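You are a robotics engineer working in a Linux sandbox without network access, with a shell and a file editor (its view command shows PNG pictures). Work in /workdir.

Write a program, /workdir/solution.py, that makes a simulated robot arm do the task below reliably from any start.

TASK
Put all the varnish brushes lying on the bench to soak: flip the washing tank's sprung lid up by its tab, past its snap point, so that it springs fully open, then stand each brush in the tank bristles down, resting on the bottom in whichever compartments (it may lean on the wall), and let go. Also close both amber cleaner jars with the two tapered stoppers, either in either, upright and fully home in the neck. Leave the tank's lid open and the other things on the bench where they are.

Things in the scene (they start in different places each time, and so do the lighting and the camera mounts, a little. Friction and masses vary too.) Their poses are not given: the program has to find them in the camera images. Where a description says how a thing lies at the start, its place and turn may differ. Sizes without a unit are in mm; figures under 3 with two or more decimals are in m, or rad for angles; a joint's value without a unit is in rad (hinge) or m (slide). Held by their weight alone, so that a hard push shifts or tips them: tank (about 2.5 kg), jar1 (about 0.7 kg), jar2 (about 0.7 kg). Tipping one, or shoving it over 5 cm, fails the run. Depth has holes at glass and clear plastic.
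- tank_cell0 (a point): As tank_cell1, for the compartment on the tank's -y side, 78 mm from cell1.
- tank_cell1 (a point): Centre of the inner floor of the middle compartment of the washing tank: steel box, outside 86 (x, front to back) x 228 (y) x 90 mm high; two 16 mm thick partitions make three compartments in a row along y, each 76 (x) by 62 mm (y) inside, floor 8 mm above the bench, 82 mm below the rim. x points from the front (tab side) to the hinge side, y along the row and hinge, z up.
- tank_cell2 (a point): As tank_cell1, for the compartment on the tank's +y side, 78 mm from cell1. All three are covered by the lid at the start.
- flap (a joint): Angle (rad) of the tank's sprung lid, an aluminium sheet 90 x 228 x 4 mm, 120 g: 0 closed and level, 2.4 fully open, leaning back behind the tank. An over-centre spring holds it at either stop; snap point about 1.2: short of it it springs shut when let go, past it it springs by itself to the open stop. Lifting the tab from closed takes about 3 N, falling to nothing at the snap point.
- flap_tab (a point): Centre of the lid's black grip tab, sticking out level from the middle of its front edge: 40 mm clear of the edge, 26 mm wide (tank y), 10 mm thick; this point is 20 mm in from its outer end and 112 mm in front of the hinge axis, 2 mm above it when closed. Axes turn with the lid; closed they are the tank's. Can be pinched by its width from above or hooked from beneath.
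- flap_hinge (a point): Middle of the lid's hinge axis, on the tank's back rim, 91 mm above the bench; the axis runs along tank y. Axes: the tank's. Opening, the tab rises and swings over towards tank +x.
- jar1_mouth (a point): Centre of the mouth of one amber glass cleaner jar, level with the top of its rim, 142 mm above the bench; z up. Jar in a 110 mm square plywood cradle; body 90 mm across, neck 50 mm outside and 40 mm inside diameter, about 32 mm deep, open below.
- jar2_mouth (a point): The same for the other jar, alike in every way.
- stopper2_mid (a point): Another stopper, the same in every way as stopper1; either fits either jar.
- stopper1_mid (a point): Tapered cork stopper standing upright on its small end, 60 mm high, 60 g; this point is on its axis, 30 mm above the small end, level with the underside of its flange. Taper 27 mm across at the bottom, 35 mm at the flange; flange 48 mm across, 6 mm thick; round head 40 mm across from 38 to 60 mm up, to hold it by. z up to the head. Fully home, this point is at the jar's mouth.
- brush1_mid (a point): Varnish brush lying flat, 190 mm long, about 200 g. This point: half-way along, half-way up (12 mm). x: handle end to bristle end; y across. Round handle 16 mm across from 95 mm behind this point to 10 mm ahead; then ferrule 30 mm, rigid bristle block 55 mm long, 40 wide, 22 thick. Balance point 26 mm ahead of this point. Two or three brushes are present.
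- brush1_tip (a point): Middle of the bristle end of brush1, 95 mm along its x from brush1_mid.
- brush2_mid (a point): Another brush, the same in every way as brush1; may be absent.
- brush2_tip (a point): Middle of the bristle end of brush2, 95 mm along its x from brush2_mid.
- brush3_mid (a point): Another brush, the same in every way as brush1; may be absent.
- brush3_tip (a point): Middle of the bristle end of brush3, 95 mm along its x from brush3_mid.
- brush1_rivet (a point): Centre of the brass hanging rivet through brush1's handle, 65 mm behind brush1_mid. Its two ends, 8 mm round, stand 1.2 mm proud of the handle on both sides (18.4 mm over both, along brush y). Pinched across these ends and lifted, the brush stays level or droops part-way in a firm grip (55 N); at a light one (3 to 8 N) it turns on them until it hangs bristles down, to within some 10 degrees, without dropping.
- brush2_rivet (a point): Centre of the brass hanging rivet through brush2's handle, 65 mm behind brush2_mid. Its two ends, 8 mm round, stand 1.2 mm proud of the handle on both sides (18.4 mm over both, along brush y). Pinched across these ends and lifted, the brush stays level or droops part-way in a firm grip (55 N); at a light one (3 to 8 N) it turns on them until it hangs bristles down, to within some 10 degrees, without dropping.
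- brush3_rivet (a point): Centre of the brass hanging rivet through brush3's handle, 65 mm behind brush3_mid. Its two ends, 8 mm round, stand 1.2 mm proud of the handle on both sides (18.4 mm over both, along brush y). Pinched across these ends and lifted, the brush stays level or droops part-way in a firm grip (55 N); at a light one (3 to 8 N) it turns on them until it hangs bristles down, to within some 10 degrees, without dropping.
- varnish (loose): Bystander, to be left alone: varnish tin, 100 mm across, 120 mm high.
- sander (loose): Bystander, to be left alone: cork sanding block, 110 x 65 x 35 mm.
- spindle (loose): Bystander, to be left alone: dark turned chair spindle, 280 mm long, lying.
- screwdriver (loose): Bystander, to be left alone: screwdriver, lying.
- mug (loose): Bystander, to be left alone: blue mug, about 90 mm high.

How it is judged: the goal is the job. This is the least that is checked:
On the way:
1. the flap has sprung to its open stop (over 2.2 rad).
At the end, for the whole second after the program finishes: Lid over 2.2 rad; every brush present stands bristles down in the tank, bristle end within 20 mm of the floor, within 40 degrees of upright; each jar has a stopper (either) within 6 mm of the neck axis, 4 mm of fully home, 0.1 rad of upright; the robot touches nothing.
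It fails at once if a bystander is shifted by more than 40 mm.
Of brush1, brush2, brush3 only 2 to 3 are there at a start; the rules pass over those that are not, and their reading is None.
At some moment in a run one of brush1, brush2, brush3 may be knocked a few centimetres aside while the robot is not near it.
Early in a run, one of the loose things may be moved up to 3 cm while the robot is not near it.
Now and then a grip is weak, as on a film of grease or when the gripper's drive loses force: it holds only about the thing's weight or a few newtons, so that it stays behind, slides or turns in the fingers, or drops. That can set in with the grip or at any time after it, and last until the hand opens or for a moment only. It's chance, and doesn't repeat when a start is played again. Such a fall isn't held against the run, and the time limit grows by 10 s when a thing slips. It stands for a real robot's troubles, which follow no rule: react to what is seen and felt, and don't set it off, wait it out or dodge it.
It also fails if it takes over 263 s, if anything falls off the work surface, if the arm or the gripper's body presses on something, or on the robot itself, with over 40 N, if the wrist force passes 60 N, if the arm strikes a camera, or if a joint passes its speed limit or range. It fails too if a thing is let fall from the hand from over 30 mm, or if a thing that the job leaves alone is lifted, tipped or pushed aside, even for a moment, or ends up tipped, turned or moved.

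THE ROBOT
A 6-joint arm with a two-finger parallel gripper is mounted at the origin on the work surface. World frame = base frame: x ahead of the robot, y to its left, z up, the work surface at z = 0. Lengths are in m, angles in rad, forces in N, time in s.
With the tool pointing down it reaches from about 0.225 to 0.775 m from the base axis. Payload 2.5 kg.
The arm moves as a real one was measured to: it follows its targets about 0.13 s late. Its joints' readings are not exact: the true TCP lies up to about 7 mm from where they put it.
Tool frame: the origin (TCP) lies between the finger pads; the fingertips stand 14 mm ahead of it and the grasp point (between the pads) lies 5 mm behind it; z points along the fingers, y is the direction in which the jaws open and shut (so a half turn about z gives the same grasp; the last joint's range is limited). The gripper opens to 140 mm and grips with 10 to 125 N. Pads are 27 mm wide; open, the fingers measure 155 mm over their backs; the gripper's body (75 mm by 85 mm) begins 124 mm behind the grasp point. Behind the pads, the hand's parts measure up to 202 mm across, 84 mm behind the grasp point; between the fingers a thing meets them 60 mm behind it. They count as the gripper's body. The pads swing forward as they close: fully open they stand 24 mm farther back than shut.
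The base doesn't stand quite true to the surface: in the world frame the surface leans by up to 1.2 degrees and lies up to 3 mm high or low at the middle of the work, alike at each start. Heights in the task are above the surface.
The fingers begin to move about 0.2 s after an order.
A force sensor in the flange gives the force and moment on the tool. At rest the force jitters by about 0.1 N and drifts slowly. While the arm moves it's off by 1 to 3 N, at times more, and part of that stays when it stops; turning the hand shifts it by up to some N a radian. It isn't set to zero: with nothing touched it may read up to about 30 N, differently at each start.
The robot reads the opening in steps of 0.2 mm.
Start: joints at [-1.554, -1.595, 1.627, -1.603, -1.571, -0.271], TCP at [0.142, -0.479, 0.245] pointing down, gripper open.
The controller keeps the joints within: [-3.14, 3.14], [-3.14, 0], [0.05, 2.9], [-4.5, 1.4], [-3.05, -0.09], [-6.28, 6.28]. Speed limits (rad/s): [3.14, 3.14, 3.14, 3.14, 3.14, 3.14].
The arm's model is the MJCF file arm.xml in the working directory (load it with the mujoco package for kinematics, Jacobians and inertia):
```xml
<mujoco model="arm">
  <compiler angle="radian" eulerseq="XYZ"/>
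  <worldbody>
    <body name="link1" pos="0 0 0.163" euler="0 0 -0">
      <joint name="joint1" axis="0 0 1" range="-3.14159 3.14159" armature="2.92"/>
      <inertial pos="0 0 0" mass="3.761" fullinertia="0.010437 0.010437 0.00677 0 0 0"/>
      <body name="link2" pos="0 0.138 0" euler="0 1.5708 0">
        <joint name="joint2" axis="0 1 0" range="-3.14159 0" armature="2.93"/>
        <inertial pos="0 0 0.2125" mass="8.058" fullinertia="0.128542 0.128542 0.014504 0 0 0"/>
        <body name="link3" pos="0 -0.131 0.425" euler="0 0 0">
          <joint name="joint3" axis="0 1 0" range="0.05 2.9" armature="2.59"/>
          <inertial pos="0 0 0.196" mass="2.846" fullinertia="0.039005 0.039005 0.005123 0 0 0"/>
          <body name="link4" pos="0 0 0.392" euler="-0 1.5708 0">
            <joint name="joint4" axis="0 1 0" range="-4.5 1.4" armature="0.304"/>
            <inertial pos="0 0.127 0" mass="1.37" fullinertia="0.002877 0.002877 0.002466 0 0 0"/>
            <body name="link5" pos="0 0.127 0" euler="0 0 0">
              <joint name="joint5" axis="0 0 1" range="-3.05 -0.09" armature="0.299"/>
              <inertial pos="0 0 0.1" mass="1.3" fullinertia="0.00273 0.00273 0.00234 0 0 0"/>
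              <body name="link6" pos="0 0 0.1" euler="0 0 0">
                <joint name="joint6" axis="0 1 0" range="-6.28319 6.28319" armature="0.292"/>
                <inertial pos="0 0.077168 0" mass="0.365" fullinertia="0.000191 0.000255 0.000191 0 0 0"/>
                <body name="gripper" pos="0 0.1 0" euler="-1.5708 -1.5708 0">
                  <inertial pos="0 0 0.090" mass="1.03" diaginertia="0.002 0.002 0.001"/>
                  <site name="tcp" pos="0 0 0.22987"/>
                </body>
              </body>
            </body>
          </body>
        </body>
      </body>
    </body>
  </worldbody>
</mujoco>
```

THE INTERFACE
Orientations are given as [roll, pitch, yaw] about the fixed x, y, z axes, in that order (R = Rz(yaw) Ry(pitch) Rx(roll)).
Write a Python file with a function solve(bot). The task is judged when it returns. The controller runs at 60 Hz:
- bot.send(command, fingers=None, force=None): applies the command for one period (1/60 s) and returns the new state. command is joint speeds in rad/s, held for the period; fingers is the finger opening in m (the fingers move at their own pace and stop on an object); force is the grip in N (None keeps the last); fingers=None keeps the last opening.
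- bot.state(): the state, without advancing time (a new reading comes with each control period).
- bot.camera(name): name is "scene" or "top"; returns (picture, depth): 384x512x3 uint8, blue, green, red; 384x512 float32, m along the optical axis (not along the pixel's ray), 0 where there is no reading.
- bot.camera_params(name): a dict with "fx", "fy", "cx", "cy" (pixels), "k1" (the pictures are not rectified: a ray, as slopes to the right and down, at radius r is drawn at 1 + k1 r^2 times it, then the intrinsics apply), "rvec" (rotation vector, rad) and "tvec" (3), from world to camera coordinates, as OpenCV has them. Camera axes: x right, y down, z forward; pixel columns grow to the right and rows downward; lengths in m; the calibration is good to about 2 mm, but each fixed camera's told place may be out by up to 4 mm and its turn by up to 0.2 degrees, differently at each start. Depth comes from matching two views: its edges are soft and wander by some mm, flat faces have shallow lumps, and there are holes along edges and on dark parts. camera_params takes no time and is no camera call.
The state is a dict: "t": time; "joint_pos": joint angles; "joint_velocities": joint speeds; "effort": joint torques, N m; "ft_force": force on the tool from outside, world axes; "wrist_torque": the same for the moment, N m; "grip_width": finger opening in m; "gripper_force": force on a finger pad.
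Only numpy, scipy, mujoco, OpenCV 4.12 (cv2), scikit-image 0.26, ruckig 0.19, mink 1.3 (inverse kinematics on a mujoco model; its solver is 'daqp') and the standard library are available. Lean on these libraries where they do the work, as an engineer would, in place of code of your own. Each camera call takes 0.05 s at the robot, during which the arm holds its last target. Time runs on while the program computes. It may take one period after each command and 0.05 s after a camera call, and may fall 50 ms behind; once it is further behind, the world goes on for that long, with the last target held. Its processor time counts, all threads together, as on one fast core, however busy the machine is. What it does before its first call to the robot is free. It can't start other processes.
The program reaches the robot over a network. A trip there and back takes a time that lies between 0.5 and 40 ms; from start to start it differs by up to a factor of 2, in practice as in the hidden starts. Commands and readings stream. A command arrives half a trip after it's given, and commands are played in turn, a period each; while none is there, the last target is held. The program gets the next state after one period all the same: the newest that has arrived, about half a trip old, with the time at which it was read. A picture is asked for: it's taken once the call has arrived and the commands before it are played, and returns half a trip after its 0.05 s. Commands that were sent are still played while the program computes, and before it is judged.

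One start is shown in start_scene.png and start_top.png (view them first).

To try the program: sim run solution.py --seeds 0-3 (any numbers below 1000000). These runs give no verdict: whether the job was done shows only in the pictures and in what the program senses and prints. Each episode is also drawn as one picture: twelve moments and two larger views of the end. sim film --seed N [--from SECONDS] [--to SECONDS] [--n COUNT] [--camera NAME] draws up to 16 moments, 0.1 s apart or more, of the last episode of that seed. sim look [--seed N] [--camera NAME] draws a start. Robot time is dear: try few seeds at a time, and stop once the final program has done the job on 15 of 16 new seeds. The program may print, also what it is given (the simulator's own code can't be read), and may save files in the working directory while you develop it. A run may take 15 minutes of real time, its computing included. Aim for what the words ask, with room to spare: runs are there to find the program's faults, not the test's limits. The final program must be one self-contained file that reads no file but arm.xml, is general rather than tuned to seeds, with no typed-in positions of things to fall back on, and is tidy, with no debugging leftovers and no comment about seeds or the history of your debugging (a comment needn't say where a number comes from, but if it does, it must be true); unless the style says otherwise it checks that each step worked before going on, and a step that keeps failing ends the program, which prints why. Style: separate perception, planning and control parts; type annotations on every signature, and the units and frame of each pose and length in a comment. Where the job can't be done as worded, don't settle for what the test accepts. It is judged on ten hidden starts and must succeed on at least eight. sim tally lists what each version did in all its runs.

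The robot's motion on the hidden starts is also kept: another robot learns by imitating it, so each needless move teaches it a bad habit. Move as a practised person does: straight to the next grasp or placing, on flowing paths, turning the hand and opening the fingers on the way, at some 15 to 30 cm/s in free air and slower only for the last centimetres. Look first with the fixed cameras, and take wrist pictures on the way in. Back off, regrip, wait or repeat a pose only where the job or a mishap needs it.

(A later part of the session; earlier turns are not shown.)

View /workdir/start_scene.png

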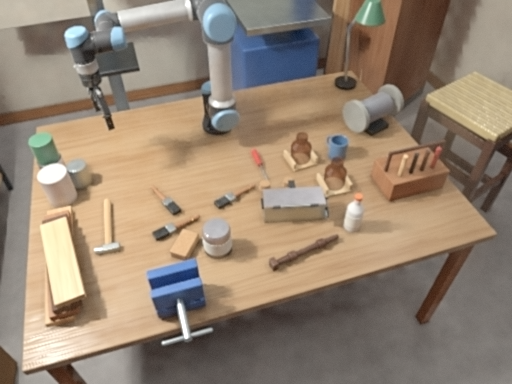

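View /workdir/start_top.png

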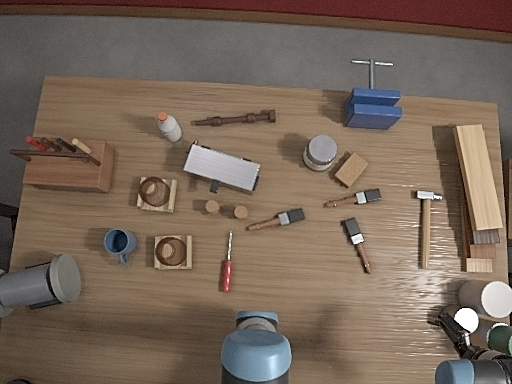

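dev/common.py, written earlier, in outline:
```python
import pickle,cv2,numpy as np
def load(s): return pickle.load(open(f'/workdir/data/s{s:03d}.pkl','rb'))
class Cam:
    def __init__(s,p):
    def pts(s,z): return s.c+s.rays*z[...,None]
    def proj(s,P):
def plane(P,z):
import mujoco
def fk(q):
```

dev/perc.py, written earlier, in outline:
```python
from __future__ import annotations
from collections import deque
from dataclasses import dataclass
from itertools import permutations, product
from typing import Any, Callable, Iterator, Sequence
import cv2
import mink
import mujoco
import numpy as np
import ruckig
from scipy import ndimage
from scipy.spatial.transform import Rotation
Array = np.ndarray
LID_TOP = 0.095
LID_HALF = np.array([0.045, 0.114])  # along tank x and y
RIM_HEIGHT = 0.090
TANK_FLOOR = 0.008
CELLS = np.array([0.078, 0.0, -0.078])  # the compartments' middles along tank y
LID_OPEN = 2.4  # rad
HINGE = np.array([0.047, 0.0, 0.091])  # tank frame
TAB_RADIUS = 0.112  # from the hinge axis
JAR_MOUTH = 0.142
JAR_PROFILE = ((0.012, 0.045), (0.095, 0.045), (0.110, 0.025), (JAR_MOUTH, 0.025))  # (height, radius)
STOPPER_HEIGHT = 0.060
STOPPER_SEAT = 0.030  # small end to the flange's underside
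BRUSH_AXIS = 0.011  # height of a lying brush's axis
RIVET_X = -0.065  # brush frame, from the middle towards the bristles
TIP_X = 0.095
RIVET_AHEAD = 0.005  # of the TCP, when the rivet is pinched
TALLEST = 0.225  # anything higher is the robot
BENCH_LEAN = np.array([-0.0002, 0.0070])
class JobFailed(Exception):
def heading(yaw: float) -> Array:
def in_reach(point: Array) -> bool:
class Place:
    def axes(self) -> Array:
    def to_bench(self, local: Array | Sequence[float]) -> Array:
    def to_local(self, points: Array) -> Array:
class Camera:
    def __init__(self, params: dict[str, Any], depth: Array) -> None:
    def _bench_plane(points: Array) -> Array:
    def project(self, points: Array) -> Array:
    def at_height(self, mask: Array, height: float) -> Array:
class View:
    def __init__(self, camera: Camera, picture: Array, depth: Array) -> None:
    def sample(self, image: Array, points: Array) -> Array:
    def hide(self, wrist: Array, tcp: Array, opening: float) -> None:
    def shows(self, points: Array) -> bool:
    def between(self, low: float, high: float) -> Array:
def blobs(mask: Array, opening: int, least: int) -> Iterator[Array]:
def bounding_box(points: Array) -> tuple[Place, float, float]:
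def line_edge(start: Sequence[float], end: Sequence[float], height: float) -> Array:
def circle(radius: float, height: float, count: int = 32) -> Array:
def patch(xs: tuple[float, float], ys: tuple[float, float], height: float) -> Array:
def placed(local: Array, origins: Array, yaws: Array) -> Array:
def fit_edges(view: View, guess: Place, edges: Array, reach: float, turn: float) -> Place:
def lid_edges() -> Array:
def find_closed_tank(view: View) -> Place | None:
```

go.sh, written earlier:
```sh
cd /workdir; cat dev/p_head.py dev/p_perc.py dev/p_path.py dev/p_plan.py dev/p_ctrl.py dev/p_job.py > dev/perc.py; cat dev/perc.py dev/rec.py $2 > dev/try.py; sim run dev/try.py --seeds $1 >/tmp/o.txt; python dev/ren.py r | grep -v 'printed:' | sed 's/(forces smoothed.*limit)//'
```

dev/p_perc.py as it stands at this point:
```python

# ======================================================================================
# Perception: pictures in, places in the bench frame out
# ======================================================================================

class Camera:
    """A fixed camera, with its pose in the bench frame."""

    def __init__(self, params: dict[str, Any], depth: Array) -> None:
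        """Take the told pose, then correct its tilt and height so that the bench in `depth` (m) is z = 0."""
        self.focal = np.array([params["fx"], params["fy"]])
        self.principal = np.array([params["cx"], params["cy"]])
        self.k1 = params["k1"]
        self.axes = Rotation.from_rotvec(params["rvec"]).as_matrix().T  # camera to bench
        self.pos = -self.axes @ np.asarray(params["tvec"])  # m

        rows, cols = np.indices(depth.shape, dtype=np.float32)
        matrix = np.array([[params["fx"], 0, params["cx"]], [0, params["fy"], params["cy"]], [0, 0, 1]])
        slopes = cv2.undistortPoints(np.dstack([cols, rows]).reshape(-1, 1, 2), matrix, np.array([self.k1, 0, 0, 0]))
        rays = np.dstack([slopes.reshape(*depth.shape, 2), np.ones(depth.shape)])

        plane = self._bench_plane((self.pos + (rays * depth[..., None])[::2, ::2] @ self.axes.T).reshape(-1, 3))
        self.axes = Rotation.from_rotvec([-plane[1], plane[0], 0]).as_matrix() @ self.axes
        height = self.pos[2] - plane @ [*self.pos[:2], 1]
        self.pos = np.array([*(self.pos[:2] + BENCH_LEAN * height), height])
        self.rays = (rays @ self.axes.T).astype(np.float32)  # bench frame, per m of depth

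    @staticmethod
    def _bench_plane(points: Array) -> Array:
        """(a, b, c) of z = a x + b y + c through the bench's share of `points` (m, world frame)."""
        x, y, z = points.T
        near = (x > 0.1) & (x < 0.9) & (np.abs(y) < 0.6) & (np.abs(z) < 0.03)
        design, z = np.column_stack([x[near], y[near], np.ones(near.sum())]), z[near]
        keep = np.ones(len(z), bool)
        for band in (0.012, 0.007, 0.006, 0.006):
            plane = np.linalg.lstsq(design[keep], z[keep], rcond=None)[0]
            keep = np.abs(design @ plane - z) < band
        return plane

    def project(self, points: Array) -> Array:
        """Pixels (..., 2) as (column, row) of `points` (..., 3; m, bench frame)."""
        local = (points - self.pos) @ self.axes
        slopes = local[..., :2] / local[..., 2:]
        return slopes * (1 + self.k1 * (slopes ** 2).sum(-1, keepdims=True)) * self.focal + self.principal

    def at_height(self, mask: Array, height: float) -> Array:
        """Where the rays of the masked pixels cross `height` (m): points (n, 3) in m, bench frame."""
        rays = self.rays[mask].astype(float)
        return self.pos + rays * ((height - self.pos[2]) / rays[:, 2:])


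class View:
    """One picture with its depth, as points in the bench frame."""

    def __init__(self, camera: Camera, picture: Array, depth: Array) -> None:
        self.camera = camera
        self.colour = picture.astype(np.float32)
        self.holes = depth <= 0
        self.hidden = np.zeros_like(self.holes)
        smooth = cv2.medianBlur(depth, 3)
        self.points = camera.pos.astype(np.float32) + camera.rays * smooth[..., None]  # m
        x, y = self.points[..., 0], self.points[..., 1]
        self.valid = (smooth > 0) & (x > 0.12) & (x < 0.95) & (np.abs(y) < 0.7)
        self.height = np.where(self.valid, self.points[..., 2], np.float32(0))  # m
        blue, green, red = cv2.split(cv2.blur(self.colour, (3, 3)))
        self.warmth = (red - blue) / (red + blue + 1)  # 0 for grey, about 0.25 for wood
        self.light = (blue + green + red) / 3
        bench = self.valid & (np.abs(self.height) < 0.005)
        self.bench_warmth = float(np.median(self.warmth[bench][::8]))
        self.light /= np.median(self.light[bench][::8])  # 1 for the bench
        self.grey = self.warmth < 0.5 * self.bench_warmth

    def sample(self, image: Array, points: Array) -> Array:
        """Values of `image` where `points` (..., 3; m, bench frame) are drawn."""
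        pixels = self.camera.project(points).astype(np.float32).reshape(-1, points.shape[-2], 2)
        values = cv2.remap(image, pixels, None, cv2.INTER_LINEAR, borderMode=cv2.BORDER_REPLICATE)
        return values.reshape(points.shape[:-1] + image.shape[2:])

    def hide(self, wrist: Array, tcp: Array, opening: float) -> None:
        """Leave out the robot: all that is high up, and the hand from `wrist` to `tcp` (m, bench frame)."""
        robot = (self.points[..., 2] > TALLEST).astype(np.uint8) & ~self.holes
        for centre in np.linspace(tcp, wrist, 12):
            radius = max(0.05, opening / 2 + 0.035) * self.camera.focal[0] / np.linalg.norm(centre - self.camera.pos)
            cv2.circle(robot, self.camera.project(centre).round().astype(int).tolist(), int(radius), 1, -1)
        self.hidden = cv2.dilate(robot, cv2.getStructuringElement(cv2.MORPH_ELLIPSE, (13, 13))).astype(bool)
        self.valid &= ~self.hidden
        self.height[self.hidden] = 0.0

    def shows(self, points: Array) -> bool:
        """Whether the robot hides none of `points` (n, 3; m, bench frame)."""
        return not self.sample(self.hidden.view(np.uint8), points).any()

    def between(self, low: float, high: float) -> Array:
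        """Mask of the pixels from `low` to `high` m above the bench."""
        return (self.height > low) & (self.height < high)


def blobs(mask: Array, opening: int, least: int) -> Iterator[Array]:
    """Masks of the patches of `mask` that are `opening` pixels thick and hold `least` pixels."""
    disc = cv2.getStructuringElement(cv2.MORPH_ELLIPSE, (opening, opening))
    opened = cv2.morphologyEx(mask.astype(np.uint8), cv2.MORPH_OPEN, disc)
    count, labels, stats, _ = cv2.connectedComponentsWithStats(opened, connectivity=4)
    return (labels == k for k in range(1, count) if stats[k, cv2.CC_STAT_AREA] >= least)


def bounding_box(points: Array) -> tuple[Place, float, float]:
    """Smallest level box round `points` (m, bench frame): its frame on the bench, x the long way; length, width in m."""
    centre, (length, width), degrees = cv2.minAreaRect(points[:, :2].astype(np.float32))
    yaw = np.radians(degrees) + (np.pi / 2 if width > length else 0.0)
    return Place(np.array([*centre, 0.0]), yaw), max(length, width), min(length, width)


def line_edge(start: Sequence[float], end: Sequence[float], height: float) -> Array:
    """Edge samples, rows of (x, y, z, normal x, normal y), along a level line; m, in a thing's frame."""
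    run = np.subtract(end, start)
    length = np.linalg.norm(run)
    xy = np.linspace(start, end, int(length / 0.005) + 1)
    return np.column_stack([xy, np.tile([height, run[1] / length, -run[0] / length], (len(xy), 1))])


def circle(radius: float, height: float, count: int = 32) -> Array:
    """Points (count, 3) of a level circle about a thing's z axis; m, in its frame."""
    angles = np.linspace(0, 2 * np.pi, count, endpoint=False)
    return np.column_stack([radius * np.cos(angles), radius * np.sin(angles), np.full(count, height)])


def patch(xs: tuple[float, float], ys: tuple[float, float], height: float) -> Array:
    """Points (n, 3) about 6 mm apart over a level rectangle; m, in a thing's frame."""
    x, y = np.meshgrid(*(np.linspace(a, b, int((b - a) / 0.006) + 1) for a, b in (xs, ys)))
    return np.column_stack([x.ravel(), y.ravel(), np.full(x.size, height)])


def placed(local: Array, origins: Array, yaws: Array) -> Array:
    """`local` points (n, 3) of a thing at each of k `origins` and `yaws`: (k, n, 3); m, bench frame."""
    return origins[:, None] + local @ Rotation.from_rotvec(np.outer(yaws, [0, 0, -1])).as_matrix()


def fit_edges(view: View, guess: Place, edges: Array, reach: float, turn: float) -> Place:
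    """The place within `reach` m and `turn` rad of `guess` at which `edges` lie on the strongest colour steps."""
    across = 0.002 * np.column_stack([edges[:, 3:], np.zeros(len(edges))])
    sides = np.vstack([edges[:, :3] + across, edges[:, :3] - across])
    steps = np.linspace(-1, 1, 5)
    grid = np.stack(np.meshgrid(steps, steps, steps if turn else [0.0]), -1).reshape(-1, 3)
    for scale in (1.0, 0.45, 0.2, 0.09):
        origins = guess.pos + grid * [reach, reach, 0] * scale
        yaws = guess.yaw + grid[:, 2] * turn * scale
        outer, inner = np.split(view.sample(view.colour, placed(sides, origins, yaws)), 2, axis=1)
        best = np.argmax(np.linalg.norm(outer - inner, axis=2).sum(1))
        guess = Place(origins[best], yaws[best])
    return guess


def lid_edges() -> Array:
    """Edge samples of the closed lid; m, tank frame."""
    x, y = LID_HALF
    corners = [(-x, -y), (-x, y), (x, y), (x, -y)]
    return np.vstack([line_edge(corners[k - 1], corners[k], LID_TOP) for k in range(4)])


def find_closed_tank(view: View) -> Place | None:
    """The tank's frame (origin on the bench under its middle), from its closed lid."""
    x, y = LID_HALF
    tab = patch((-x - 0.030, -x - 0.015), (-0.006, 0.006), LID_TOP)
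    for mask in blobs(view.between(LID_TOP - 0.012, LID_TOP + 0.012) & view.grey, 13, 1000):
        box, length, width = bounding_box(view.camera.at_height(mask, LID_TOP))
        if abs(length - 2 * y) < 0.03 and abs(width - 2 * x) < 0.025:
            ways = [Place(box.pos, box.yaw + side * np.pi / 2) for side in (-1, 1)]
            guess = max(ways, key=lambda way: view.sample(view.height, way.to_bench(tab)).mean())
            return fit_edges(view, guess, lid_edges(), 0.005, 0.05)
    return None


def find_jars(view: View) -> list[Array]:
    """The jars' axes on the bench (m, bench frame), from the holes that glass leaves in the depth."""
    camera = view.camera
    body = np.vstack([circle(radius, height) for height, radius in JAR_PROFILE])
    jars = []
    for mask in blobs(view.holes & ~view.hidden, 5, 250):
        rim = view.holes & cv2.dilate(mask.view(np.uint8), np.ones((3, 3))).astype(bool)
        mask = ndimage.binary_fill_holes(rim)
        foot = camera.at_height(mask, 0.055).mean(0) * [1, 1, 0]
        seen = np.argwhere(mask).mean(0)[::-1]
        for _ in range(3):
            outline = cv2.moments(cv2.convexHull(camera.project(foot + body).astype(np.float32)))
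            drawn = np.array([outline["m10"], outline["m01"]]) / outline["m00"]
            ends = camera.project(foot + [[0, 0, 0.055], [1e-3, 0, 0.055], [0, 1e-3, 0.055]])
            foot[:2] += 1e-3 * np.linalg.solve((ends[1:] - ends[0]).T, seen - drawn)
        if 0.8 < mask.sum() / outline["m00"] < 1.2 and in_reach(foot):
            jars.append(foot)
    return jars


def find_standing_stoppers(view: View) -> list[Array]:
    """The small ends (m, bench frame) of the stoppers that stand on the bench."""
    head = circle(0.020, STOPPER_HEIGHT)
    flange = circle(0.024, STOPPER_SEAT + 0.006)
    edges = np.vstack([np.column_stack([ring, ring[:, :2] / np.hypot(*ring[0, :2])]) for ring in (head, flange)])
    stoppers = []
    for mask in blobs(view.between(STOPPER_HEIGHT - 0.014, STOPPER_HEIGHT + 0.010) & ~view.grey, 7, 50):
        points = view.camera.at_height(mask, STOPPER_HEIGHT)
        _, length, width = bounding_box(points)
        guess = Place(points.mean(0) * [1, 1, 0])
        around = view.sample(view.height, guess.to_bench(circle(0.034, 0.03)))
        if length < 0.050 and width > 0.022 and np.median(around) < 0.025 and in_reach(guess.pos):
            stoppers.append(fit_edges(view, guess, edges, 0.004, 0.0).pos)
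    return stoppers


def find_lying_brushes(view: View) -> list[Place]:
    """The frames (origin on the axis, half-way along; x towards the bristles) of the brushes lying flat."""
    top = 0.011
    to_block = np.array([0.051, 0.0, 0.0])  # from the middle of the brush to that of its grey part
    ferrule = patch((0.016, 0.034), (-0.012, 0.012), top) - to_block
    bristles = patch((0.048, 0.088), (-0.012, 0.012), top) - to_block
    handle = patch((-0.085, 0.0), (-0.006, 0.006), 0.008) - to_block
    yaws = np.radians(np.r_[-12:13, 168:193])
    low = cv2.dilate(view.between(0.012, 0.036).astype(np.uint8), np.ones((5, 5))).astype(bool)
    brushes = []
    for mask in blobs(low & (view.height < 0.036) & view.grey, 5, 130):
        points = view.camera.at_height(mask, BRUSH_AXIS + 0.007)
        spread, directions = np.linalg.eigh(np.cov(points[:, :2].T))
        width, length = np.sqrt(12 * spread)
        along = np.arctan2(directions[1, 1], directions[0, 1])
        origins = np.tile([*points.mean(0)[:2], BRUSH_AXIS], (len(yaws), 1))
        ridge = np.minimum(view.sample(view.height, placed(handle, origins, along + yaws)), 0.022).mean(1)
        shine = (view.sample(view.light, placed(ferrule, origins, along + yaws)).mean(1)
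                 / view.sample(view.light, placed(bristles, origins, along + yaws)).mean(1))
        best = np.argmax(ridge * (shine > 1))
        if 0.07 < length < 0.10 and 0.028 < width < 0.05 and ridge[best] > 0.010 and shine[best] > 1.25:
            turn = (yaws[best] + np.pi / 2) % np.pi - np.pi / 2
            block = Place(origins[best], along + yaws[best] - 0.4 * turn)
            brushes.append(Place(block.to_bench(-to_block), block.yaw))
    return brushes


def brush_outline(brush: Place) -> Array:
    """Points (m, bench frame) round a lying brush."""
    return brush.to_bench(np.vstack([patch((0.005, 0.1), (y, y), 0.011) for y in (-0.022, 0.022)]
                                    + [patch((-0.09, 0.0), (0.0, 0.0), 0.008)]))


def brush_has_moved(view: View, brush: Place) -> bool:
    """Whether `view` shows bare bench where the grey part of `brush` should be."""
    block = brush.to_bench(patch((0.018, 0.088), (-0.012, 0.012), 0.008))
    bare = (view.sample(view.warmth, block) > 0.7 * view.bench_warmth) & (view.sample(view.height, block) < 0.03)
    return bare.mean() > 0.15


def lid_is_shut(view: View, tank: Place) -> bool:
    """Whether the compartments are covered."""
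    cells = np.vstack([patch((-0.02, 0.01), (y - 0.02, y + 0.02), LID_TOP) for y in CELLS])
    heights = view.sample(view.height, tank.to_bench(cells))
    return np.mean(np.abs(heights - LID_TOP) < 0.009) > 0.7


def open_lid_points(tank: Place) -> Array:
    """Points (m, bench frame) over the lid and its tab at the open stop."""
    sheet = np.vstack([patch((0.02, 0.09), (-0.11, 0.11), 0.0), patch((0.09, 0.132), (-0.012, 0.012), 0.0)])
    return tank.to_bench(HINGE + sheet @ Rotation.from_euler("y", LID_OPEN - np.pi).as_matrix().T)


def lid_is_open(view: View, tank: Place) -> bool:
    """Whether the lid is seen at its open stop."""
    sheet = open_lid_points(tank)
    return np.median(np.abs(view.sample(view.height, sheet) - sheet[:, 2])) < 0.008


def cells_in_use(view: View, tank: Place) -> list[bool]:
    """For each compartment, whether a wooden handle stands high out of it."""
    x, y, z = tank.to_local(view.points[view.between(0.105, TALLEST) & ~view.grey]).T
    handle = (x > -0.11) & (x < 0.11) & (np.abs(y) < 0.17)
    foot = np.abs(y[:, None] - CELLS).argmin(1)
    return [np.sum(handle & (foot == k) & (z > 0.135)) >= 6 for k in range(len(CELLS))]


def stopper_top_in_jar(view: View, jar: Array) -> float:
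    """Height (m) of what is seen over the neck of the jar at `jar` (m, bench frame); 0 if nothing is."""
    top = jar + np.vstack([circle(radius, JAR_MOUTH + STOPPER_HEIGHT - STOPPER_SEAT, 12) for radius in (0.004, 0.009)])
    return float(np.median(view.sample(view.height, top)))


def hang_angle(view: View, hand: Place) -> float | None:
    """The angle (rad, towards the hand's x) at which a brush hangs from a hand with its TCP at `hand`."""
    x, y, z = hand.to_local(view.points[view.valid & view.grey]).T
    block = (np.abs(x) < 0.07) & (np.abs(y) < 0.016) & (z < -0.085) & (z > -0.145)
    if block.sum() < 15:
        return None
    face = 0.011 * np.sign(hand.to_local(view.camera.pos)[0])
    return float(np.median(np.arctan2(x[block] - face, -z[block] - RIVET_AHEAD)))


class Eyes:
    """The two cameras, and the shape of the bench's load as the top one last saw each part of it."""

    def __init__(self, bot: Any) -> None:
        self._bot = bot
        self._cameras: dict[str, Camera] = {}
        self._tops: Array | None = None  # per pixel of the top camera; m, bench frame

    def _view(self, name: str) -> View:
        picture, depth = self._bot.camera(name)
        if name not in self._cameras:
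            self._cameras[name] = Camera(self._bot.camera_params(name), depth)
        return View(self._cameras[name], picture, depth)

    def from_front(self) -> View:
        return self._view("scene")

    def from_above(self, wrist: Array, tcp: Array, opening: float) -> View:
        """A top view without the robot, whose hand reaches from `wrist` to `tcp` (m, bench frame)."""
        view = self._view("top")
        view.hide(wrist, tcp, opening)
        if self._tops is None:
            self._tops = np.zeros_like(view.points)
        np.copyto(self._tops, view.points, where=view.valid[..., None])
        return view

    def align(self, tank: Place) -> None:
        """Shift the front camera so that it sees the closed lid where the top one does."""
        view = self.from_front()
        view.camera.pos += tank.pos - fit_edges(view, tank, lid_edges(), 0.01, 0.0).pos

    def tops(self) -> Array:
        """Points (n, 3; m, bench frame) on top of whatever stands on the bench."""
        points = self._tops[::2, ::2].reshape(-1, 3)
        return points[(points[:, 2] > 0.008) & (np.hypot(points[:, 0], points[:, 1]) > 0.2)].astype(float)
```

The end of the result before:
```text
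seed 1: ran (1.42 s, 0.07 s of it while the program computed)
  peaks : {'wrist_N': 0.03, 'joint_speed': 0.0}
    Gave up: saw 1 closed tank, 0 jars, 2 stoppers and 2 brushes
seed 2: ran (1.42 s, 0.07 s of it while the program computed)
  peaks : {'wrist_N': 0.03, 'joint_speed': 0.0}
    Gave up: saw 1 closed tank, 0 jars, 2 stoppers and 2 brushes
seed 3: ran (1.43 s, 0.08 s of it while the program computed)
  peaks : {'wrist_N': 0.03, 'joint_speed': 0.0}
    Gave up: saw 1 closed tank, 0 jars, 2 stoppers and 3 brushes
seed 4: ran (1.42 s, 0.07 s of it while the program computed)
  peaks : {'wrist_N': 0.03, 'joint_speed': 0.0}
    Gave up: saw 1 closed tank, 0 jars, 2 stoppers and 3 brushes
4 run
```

```bash
cd /workdir; python - <<'E'
s=open('dev/p_perc.py').read()
s=s.replace("robot = (self.points[..., 2] > TALLEST).astype(np.uint8) & ~self.holes","robot = ((self.points[..., 2] > TALLEST) & self._has_depth).astype(np.uint8)")
s=s.replace("        self.valid = (smooth > 0) &","        self._has_depth = smooth > 0\n        self.valid = self._has_depth &")
open('dev/p_perc.py','w').write(s)
E
bash dev/go.sh 1-4
```

```text
seed 1: stopped at 9.93 s: the program stopped with an error, or used up its computing time (9.93 s, 0.07 s of it while the program computed)
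  peaks : {'wrist_N': 8.62, 'joint_speed': 0.23}
    Traceback (most recent call last):
      File "/workdir/dev/try.py", line 993, in solve
        try: _solve(r)
             ~~~~~~^^^
      File "/workdir/dev/try.py", line 976, in solve
        Job(Eyes(bot), Arm(bot, model)).run()
        ~~~~~~~~~~~~~~~~~~~~~~~~~~~~~~~~~~~^^
      File "/workdir/dev/try.py", line 959, in run
        step()
        ~~~~^^
      File "/workdir/dev/try.py", line 890, in soak_brush
        path = transit(arm.pose, over, 0.02, self.obstacles(), (0.04, HANG), 0.015)
                                             ~~~~~~~~~~~~~~^^
      File "/workdir/dev/try.py", line 821, in obstacles
        points += [open_lid_points(self.tank)[::3]] * self.lid_open
                  ~~~~~~~~~~~~~~~~~~~~~~~~~~~~~~~~~~^~~~~~~~~~~~~~~
    TypeError: can't multiply sequence by non-int of type 'numpy.bool'
       6.2 s  DBG brush gap 0.019 tilt 0.0 seen True
seed 2: stopped at 9.13 s: the program stopped with an error, or used up its computing time (9.13 s, 0.12 s of it while the program computed)
  peaks : {'wrist_N': 9.31, 'joint_speed': 0.34}
    Traceback (most recent call last):
      File "/workdir/dev/try.py", line 993, in solve
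        try: _solve(r)
             ~~~~~~^^^
      File "/workdir/dev/try.py", line 976, in solve
        Job(Eyes(bot), Arm(bot, model)).run()
        ~~~~~~~~~~~~~~~~~~~~~~~~~~~~~~~~~~~^^
      File "/workdir/dev/try.py", line 959, in run
        step()
        ~~~~^^
      File "/workdir/dev/try.py", line 890, in soak_brush
        path = transit(arm.pose, over, 0.02, self.obstacles(), (0.04, HANG), 0.015)
                                             ~~~~~~~~~~~~~~^^
      File "/workdir/dev/try.py", line 821, in obstacles
        points += [open_lid_points(self.tank)[::3]] * self.lid_open
                  ~~~~~~~~~~~~~~~~~~~~~~~~~~~~~~~~~~^~~~~~~~~~~~~~~
    TypeError: can't multiply sequence by non-int of type 'numpy.bool'
       5.6 s  DBG brush gap 0.025 tilt 0.0 seen True
seed 3: stopped at 9.61 s: the program stopped with an error, or used up its computing time (9.61 s, 0.12 s of it while the program computed)
  peaks : {'wrist_N': 6.33, 'joint_speed': 0.29}
    Traceback (most recent call last):
      File "/workdir/dev/try.py", line 993, in solve
        try: _solve(r)
             ~~~~~~^^^
      File "/workdir/dev/try.py", line 976, in solve
        Job(Eyes(bot), Arm(bot, model)).run()
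        ~~~~~~~~~~~~~~~~~~~~~~~~~~~~~~~~~~~^^
      File "/workdir/dev/try.py", line 959, in run
        step()
        ~~~~^^
      File "/workdir/dev/try.py", line 890, in soak_brush
        path = transit(arm.pose, over, 0.02, self.obstacles(), (0.04, HANG), 0.015)
                                             ~~~~~~~~~~~~~~^^
      File "/workdir/dev/try.py", line 821, in obstacles
        points += [open_lid_points(self.tank)[::3]] * self.lid_open
                  ~~~~~~~~~~~~~~~~~~~~~~~~~~~~~~~~~~^~~~~~~~~~~~~~~
    TypeError: can't multiply sequence by non-int of type 'numpy.bool'
       6.4 s  DBG brush gap 0.027 tilt 0.0 seen True
seed 4: stopped at 4.17 s: the force at the wrist passed 60 N (4.17 s, 0.07 s of it while the program computed)
  peaks : {'wrist_N': 61.88, 'joint_speed': 0.24}
seed 1 drawn, picture: /workdir/pics/film_45_1.png
seed 2 drawn, picture: /workdir/pics/film_45_2.png
seed 3 drawn, picture: /workdir/pics/film_45_3.png
seed 4 drawn, picture: /workdir/pics/film_45_4.png
4 run
```

```bash
cd /workdir; ls data | grep ^r; sim film --seed 4 --from 3.3 --to 4.2 --n 8
```

View /workdir/pics/film_45_4.png

```text
r000.pkl
r001.pkl
r002.pkl
r003.pkl
r004.pkl
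picture: /workdir/pics/part_0_4.png
```

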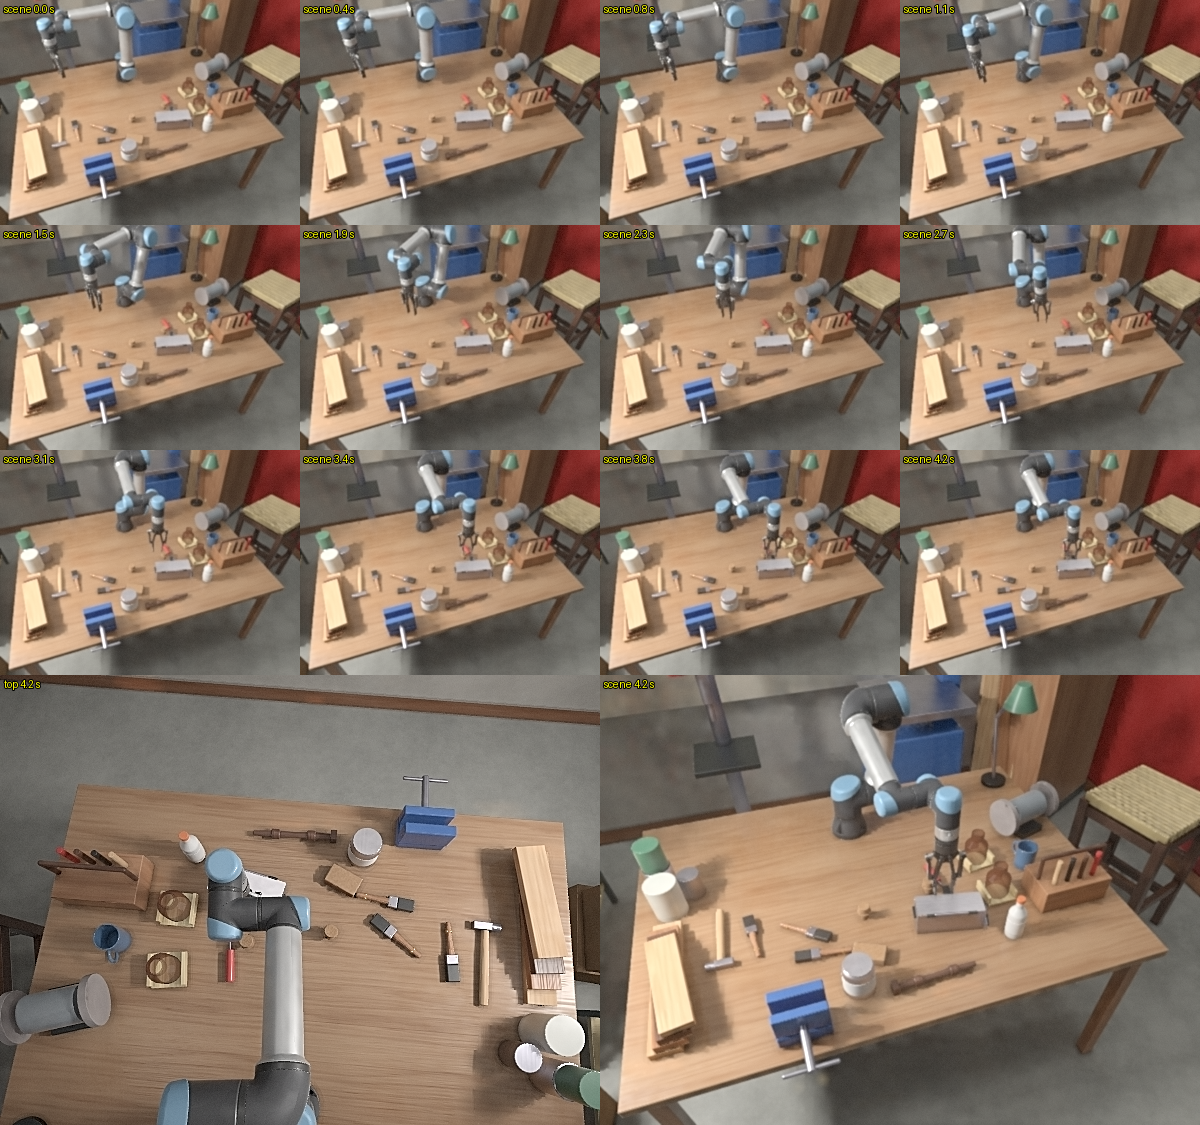

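```bash
cd /workdir; cat > dev/v2.py <<'E'
from common import *
import perc as S
np.set_printoptions(suppress=True,linewidth=200)
e=pickle.load(open('data/r004.pkl','rb'));L=e['log'];s0=L[-40][0]
for s,f in L[-22:]: print(round(s['t'],3),fk(s['joint_pos']+S.JOINT_OFFSETS)[0].round(4),f,s['grip_width'],round(s['gripper_force'],1),(s['ft_force']-s0['ft_force']).round(1),(s['wrist_torque']-s0['wrist_torque']).round(2))
E
python dev/v2.py
```

```text
3.808 [0.5697 0.1972 0.1231] 0.05 0.049946000000000004 0.0 [-0.3 -0.9 -1.2] [-0.06  0.06 -0.01]
3.825 [0.5698 0.1973 0.1221] 0.05 0.049946000000000004 0.0 [ 0.4 -0.3 -0.6] [-0.04  0.05 -0.01]
3.842 [0.5699 0.1974 0.121 ] 0.05 0.049946000000000004 0.0 [-0.2  0.  -0.5] [-0.03  0.04 -0.01]
3.858 [0.57   0.1975 0.1199] 0.05 0.049946000000000004 0.0 [ 0.2 -0.4 -1.8] [-0.05  0.02 -0.01]
3.875 [0.57   0.1976 0.1189] 0.05 0.049946000000000004 0.0 [ 0.1  0.4 -2. ] [-0.04  0.03 -0.02]
3.892 [0.57   0.1977 0.1177] 0.05 0.049946000000000004 0.0 [ 0.3 -0.5 -1.9] [-0.06  0.03 -0.01]
3.908 [0.5701 0.1977 0.1166] 0.05 0.049946000000000004 0.0 [-0.  -0.1 -2.6] [-0.04  0.03 -0.02]
3.925 [0.5701 0.1977 0.1155] 0.05 0.049946000000000004 0.0 [ 0.2 -0.4 -1.4] [-0.07  0.04 -0.01]
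3.942 [0.5701 0.1978 0.1144] 0.05 0.049946000000000004 0.0 [-0.3 -0.8 -1.3] [-0.07  0.06 -0.01]
3.958 [0.5701 0.1978 0.1132] 0.05 0.049946000000000004 0.0 [-0.3 -0.6 -1.7] [-0.06  0.07 -0.02]
3.975 [0.5701 0.1978 0.1121] 0.05 0.049946000000000004 0.0 [ 0.1 -0.9 -1.2] [-0.06  0.04 -0.01]
3.992 [0.5701 0.1978 0.1109] 0.05 0.049946000000000004 0.0 [ 0.5 -0.9 -2. ] [-0.06  0.03 -0.01]
4.008 [0.5701 0.1978 0.1097] 0.05 0.049946000000000004 0.0 [ 0.1 -1.1 -2.2] [-0.08  0.04 -0.  ]
4.025 [0.5701 0.1979 0.1086] 0.05 0.049946000000000004 9.0 [-2.5  0.  12. ] [0.64 0.65 0.05]
4.042 [0.5704 0.198  0.1078] 0.05 0.049946000000000004 18.6 [-10.7  -1.7  33.8] [0.75 3.45 0.3 ]
4.058 [0.5706 0.1982 0.1073] 0.05 0.049946000000000004 23.6 [-16.2  -2.3  45.3] [0.51 5.22 0.43]
4.075 [0.5709 0.1983 0.1069] 0.05 0.049946000000000004 31.9 [-14.8  -2.7  47.3] [0.69 4.42 0.36]
4.092 [0.5713 0.1985 0.1065] 0.05 0.049946000000000004 34.2 [-12.6  -0.6  50.5] [1.52 4.05 0.37]
4.108 [0.5716 0.1987 0.106 ] 0.05 0.049946000000000004 36.2 [-17.5  -1.5  63. ] [1.63 5.51 0.5 ]
4.125 [0.572  0.1989 0.1055] 0.05 0.049946000000000004 6.7 [ 3.1  0.8 20.2] [ 0.48 -0.29 -0.05]
4.142 [0.5721 0.1988 0.1044] 0.05 0.050167 31.1 [-7.8  3.5 53.2] [ 0.99  2.3  -0.05]
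4.158 [0.5723 0.1988 0.1035] 0.05 0.050167 37.8 [-20.1   1.8  72.9] [ 0.51  5.7  -0.03]
```

```bash
cd /workdir; cat > dev/v2.py <<'E'
from common import *
import perc as S
np.set_printoptions(suppress=True,linewidth=200)
e=pickle.load(open('data/r004.pkl','rb'));L=e['log']
p,r=fk(L[-8][0]['joint_pos']+S.JOINT_OFFSETS);print(p,r)
pic=e['pics'][0][2];v=S.View(S.Camera(e['P']['top'],pic[1]),*pic);tk=S.find_closed_tank(v);print(tk,tk.to_local(p))
f=cv2.imread('pics/film_45_4.png')[675:,:600];f=cv2.resize(f,(512,384),interpolation=cv2.INTER_AREA)
sl=np.s_[120:240,140:320];cv2.imwrite('/tmp/b.png',cv2.resize(np.vstack([pic[0][sl],f[sl]]),None,fx=6,fy=6,interpolation=cv2.INTER_CUBIC))
E
python dev/v2.py
```

View /tmp/b.png

View /workdir/pics/part_0_4.png

```text
[0.57035048 0.19801276 0.10776934] [[ 0.97787433 -0.20919234  0.00059293]
 [-0.20919086 -0.97784618  0.00748581]
 [-0.00098618 -0.00744421 -0.99997181]]
Place(pos=array([0.63657641, 0.18442331, 0.        ]), yaw=np.float64(-0.21075089002677927)) [-0.06760346 -0.00056531  0.10776934]
```

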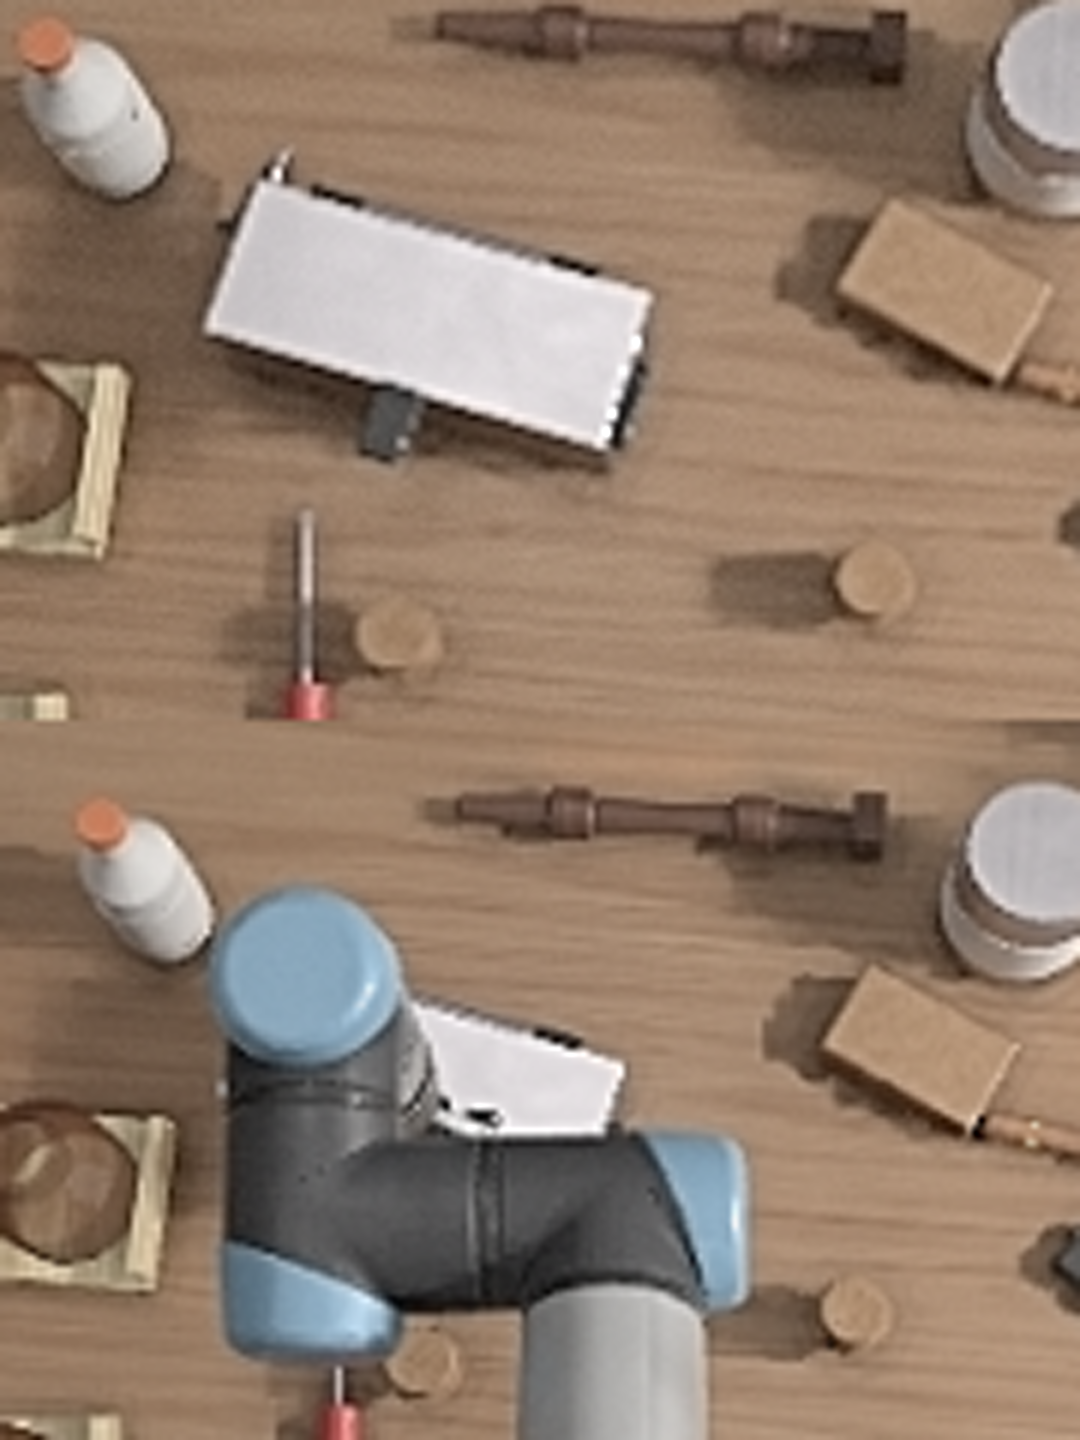

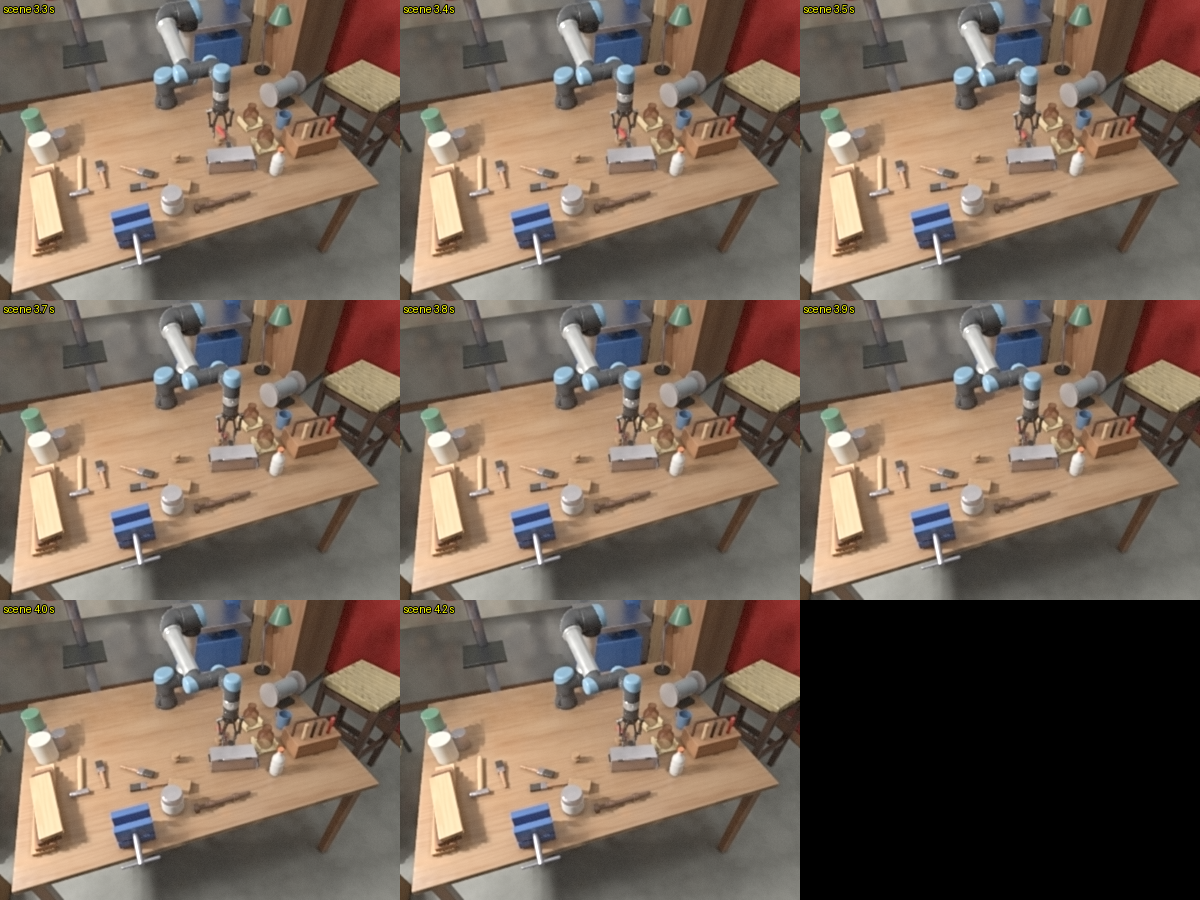

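```bash
cd /workdir; cat > dev/watch_job.py <<'E'

def solve(bot):
    arm=Arm(bot,mujoco.MjModel.from_xml_path('arm.xml'));eyes=Eyes(bot);old=None
    while arm.state['t']<16:
        v=eyes.from_above(arm.wrist,arm.tcp,arm.width);tk=find_closed_tank(v)
        new=[('tank',tk.pos,tk.yaw)]+[('jar',j,0) for j in find_jars(v)]+[('stopper',j,0) for j in find_standing_stoppers(v)]+[('brush',b.pos,b.yaw) for b in find_lying_brushes(v)]
        if old:
            if len(new)!=len(old): print(round(arm.state['t'],1),'count',[n[0] for n in new])
            for n,p,y in new:
                o=min([o for o in old if o[0]==n],key=lambda o:np.linalg.norm(o[1]-p))
                if np.linalg.norm(o[1]-p)>.003: print(round(arm.state['t'],1),n,((p-o[1])*1e3).round(1),round(y-o[2],3))
        old=new;arm.wait(.3)
E
cat dev/p_head.py dev/p_perc.py dev/p_path.py dev/p_plan.py dev/p_ctrl.py dev/watch_job.py > dev/watch.py; sim run dev/watch.py --seeds 4-15 | grep -v -e peaks -e drawn -e printed
```

```text
seed 4: ran (17.55 s, 0.07 s of it while the program computed)
seed 5: ran (17.58 s, 0.07 s of it while the program computed)
seed 6: ran (17.62 s, 0.07 s of it while the program computed)
seed 7: ran (17.61 s, 0.07 s of it while the program computed)
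seed 8: ran (17.61 s, 0.06 s of it while the program computed)
    15.2 brush [ 5.1 43.1  0. ] 0.017
    15.6 stopper [0.4 9.4 0. ] 0
    15.6 brush [ 4.  16.9  0. ] 0.009
seed 9: ran (17.61 s, 0.07 s of it while the program computed)
seed 10: ran (17.54 s, 0.05 s of it while the program computed)
    15.9 brush [41.7 -9.3  0. ] 0.023
seed 11: ran (17.56 s, 0.07 s of it while the program computed)
seed 12: ran (17.55 s, 0.07 s of it while the program computed)
    14.8 brush [56.4  7.   0. ] 0.013
    15.2 brush [14.5  0.8  0. ] 0.007
seed 13: ran (17.57 s, 0.06 s of it while the program computed)
seed 14: ran (17.57 s, 0.07 s of it while the program computed)
seed 15: ran (17.59 s, 0.07 s of it while the program computed)
12 run
```

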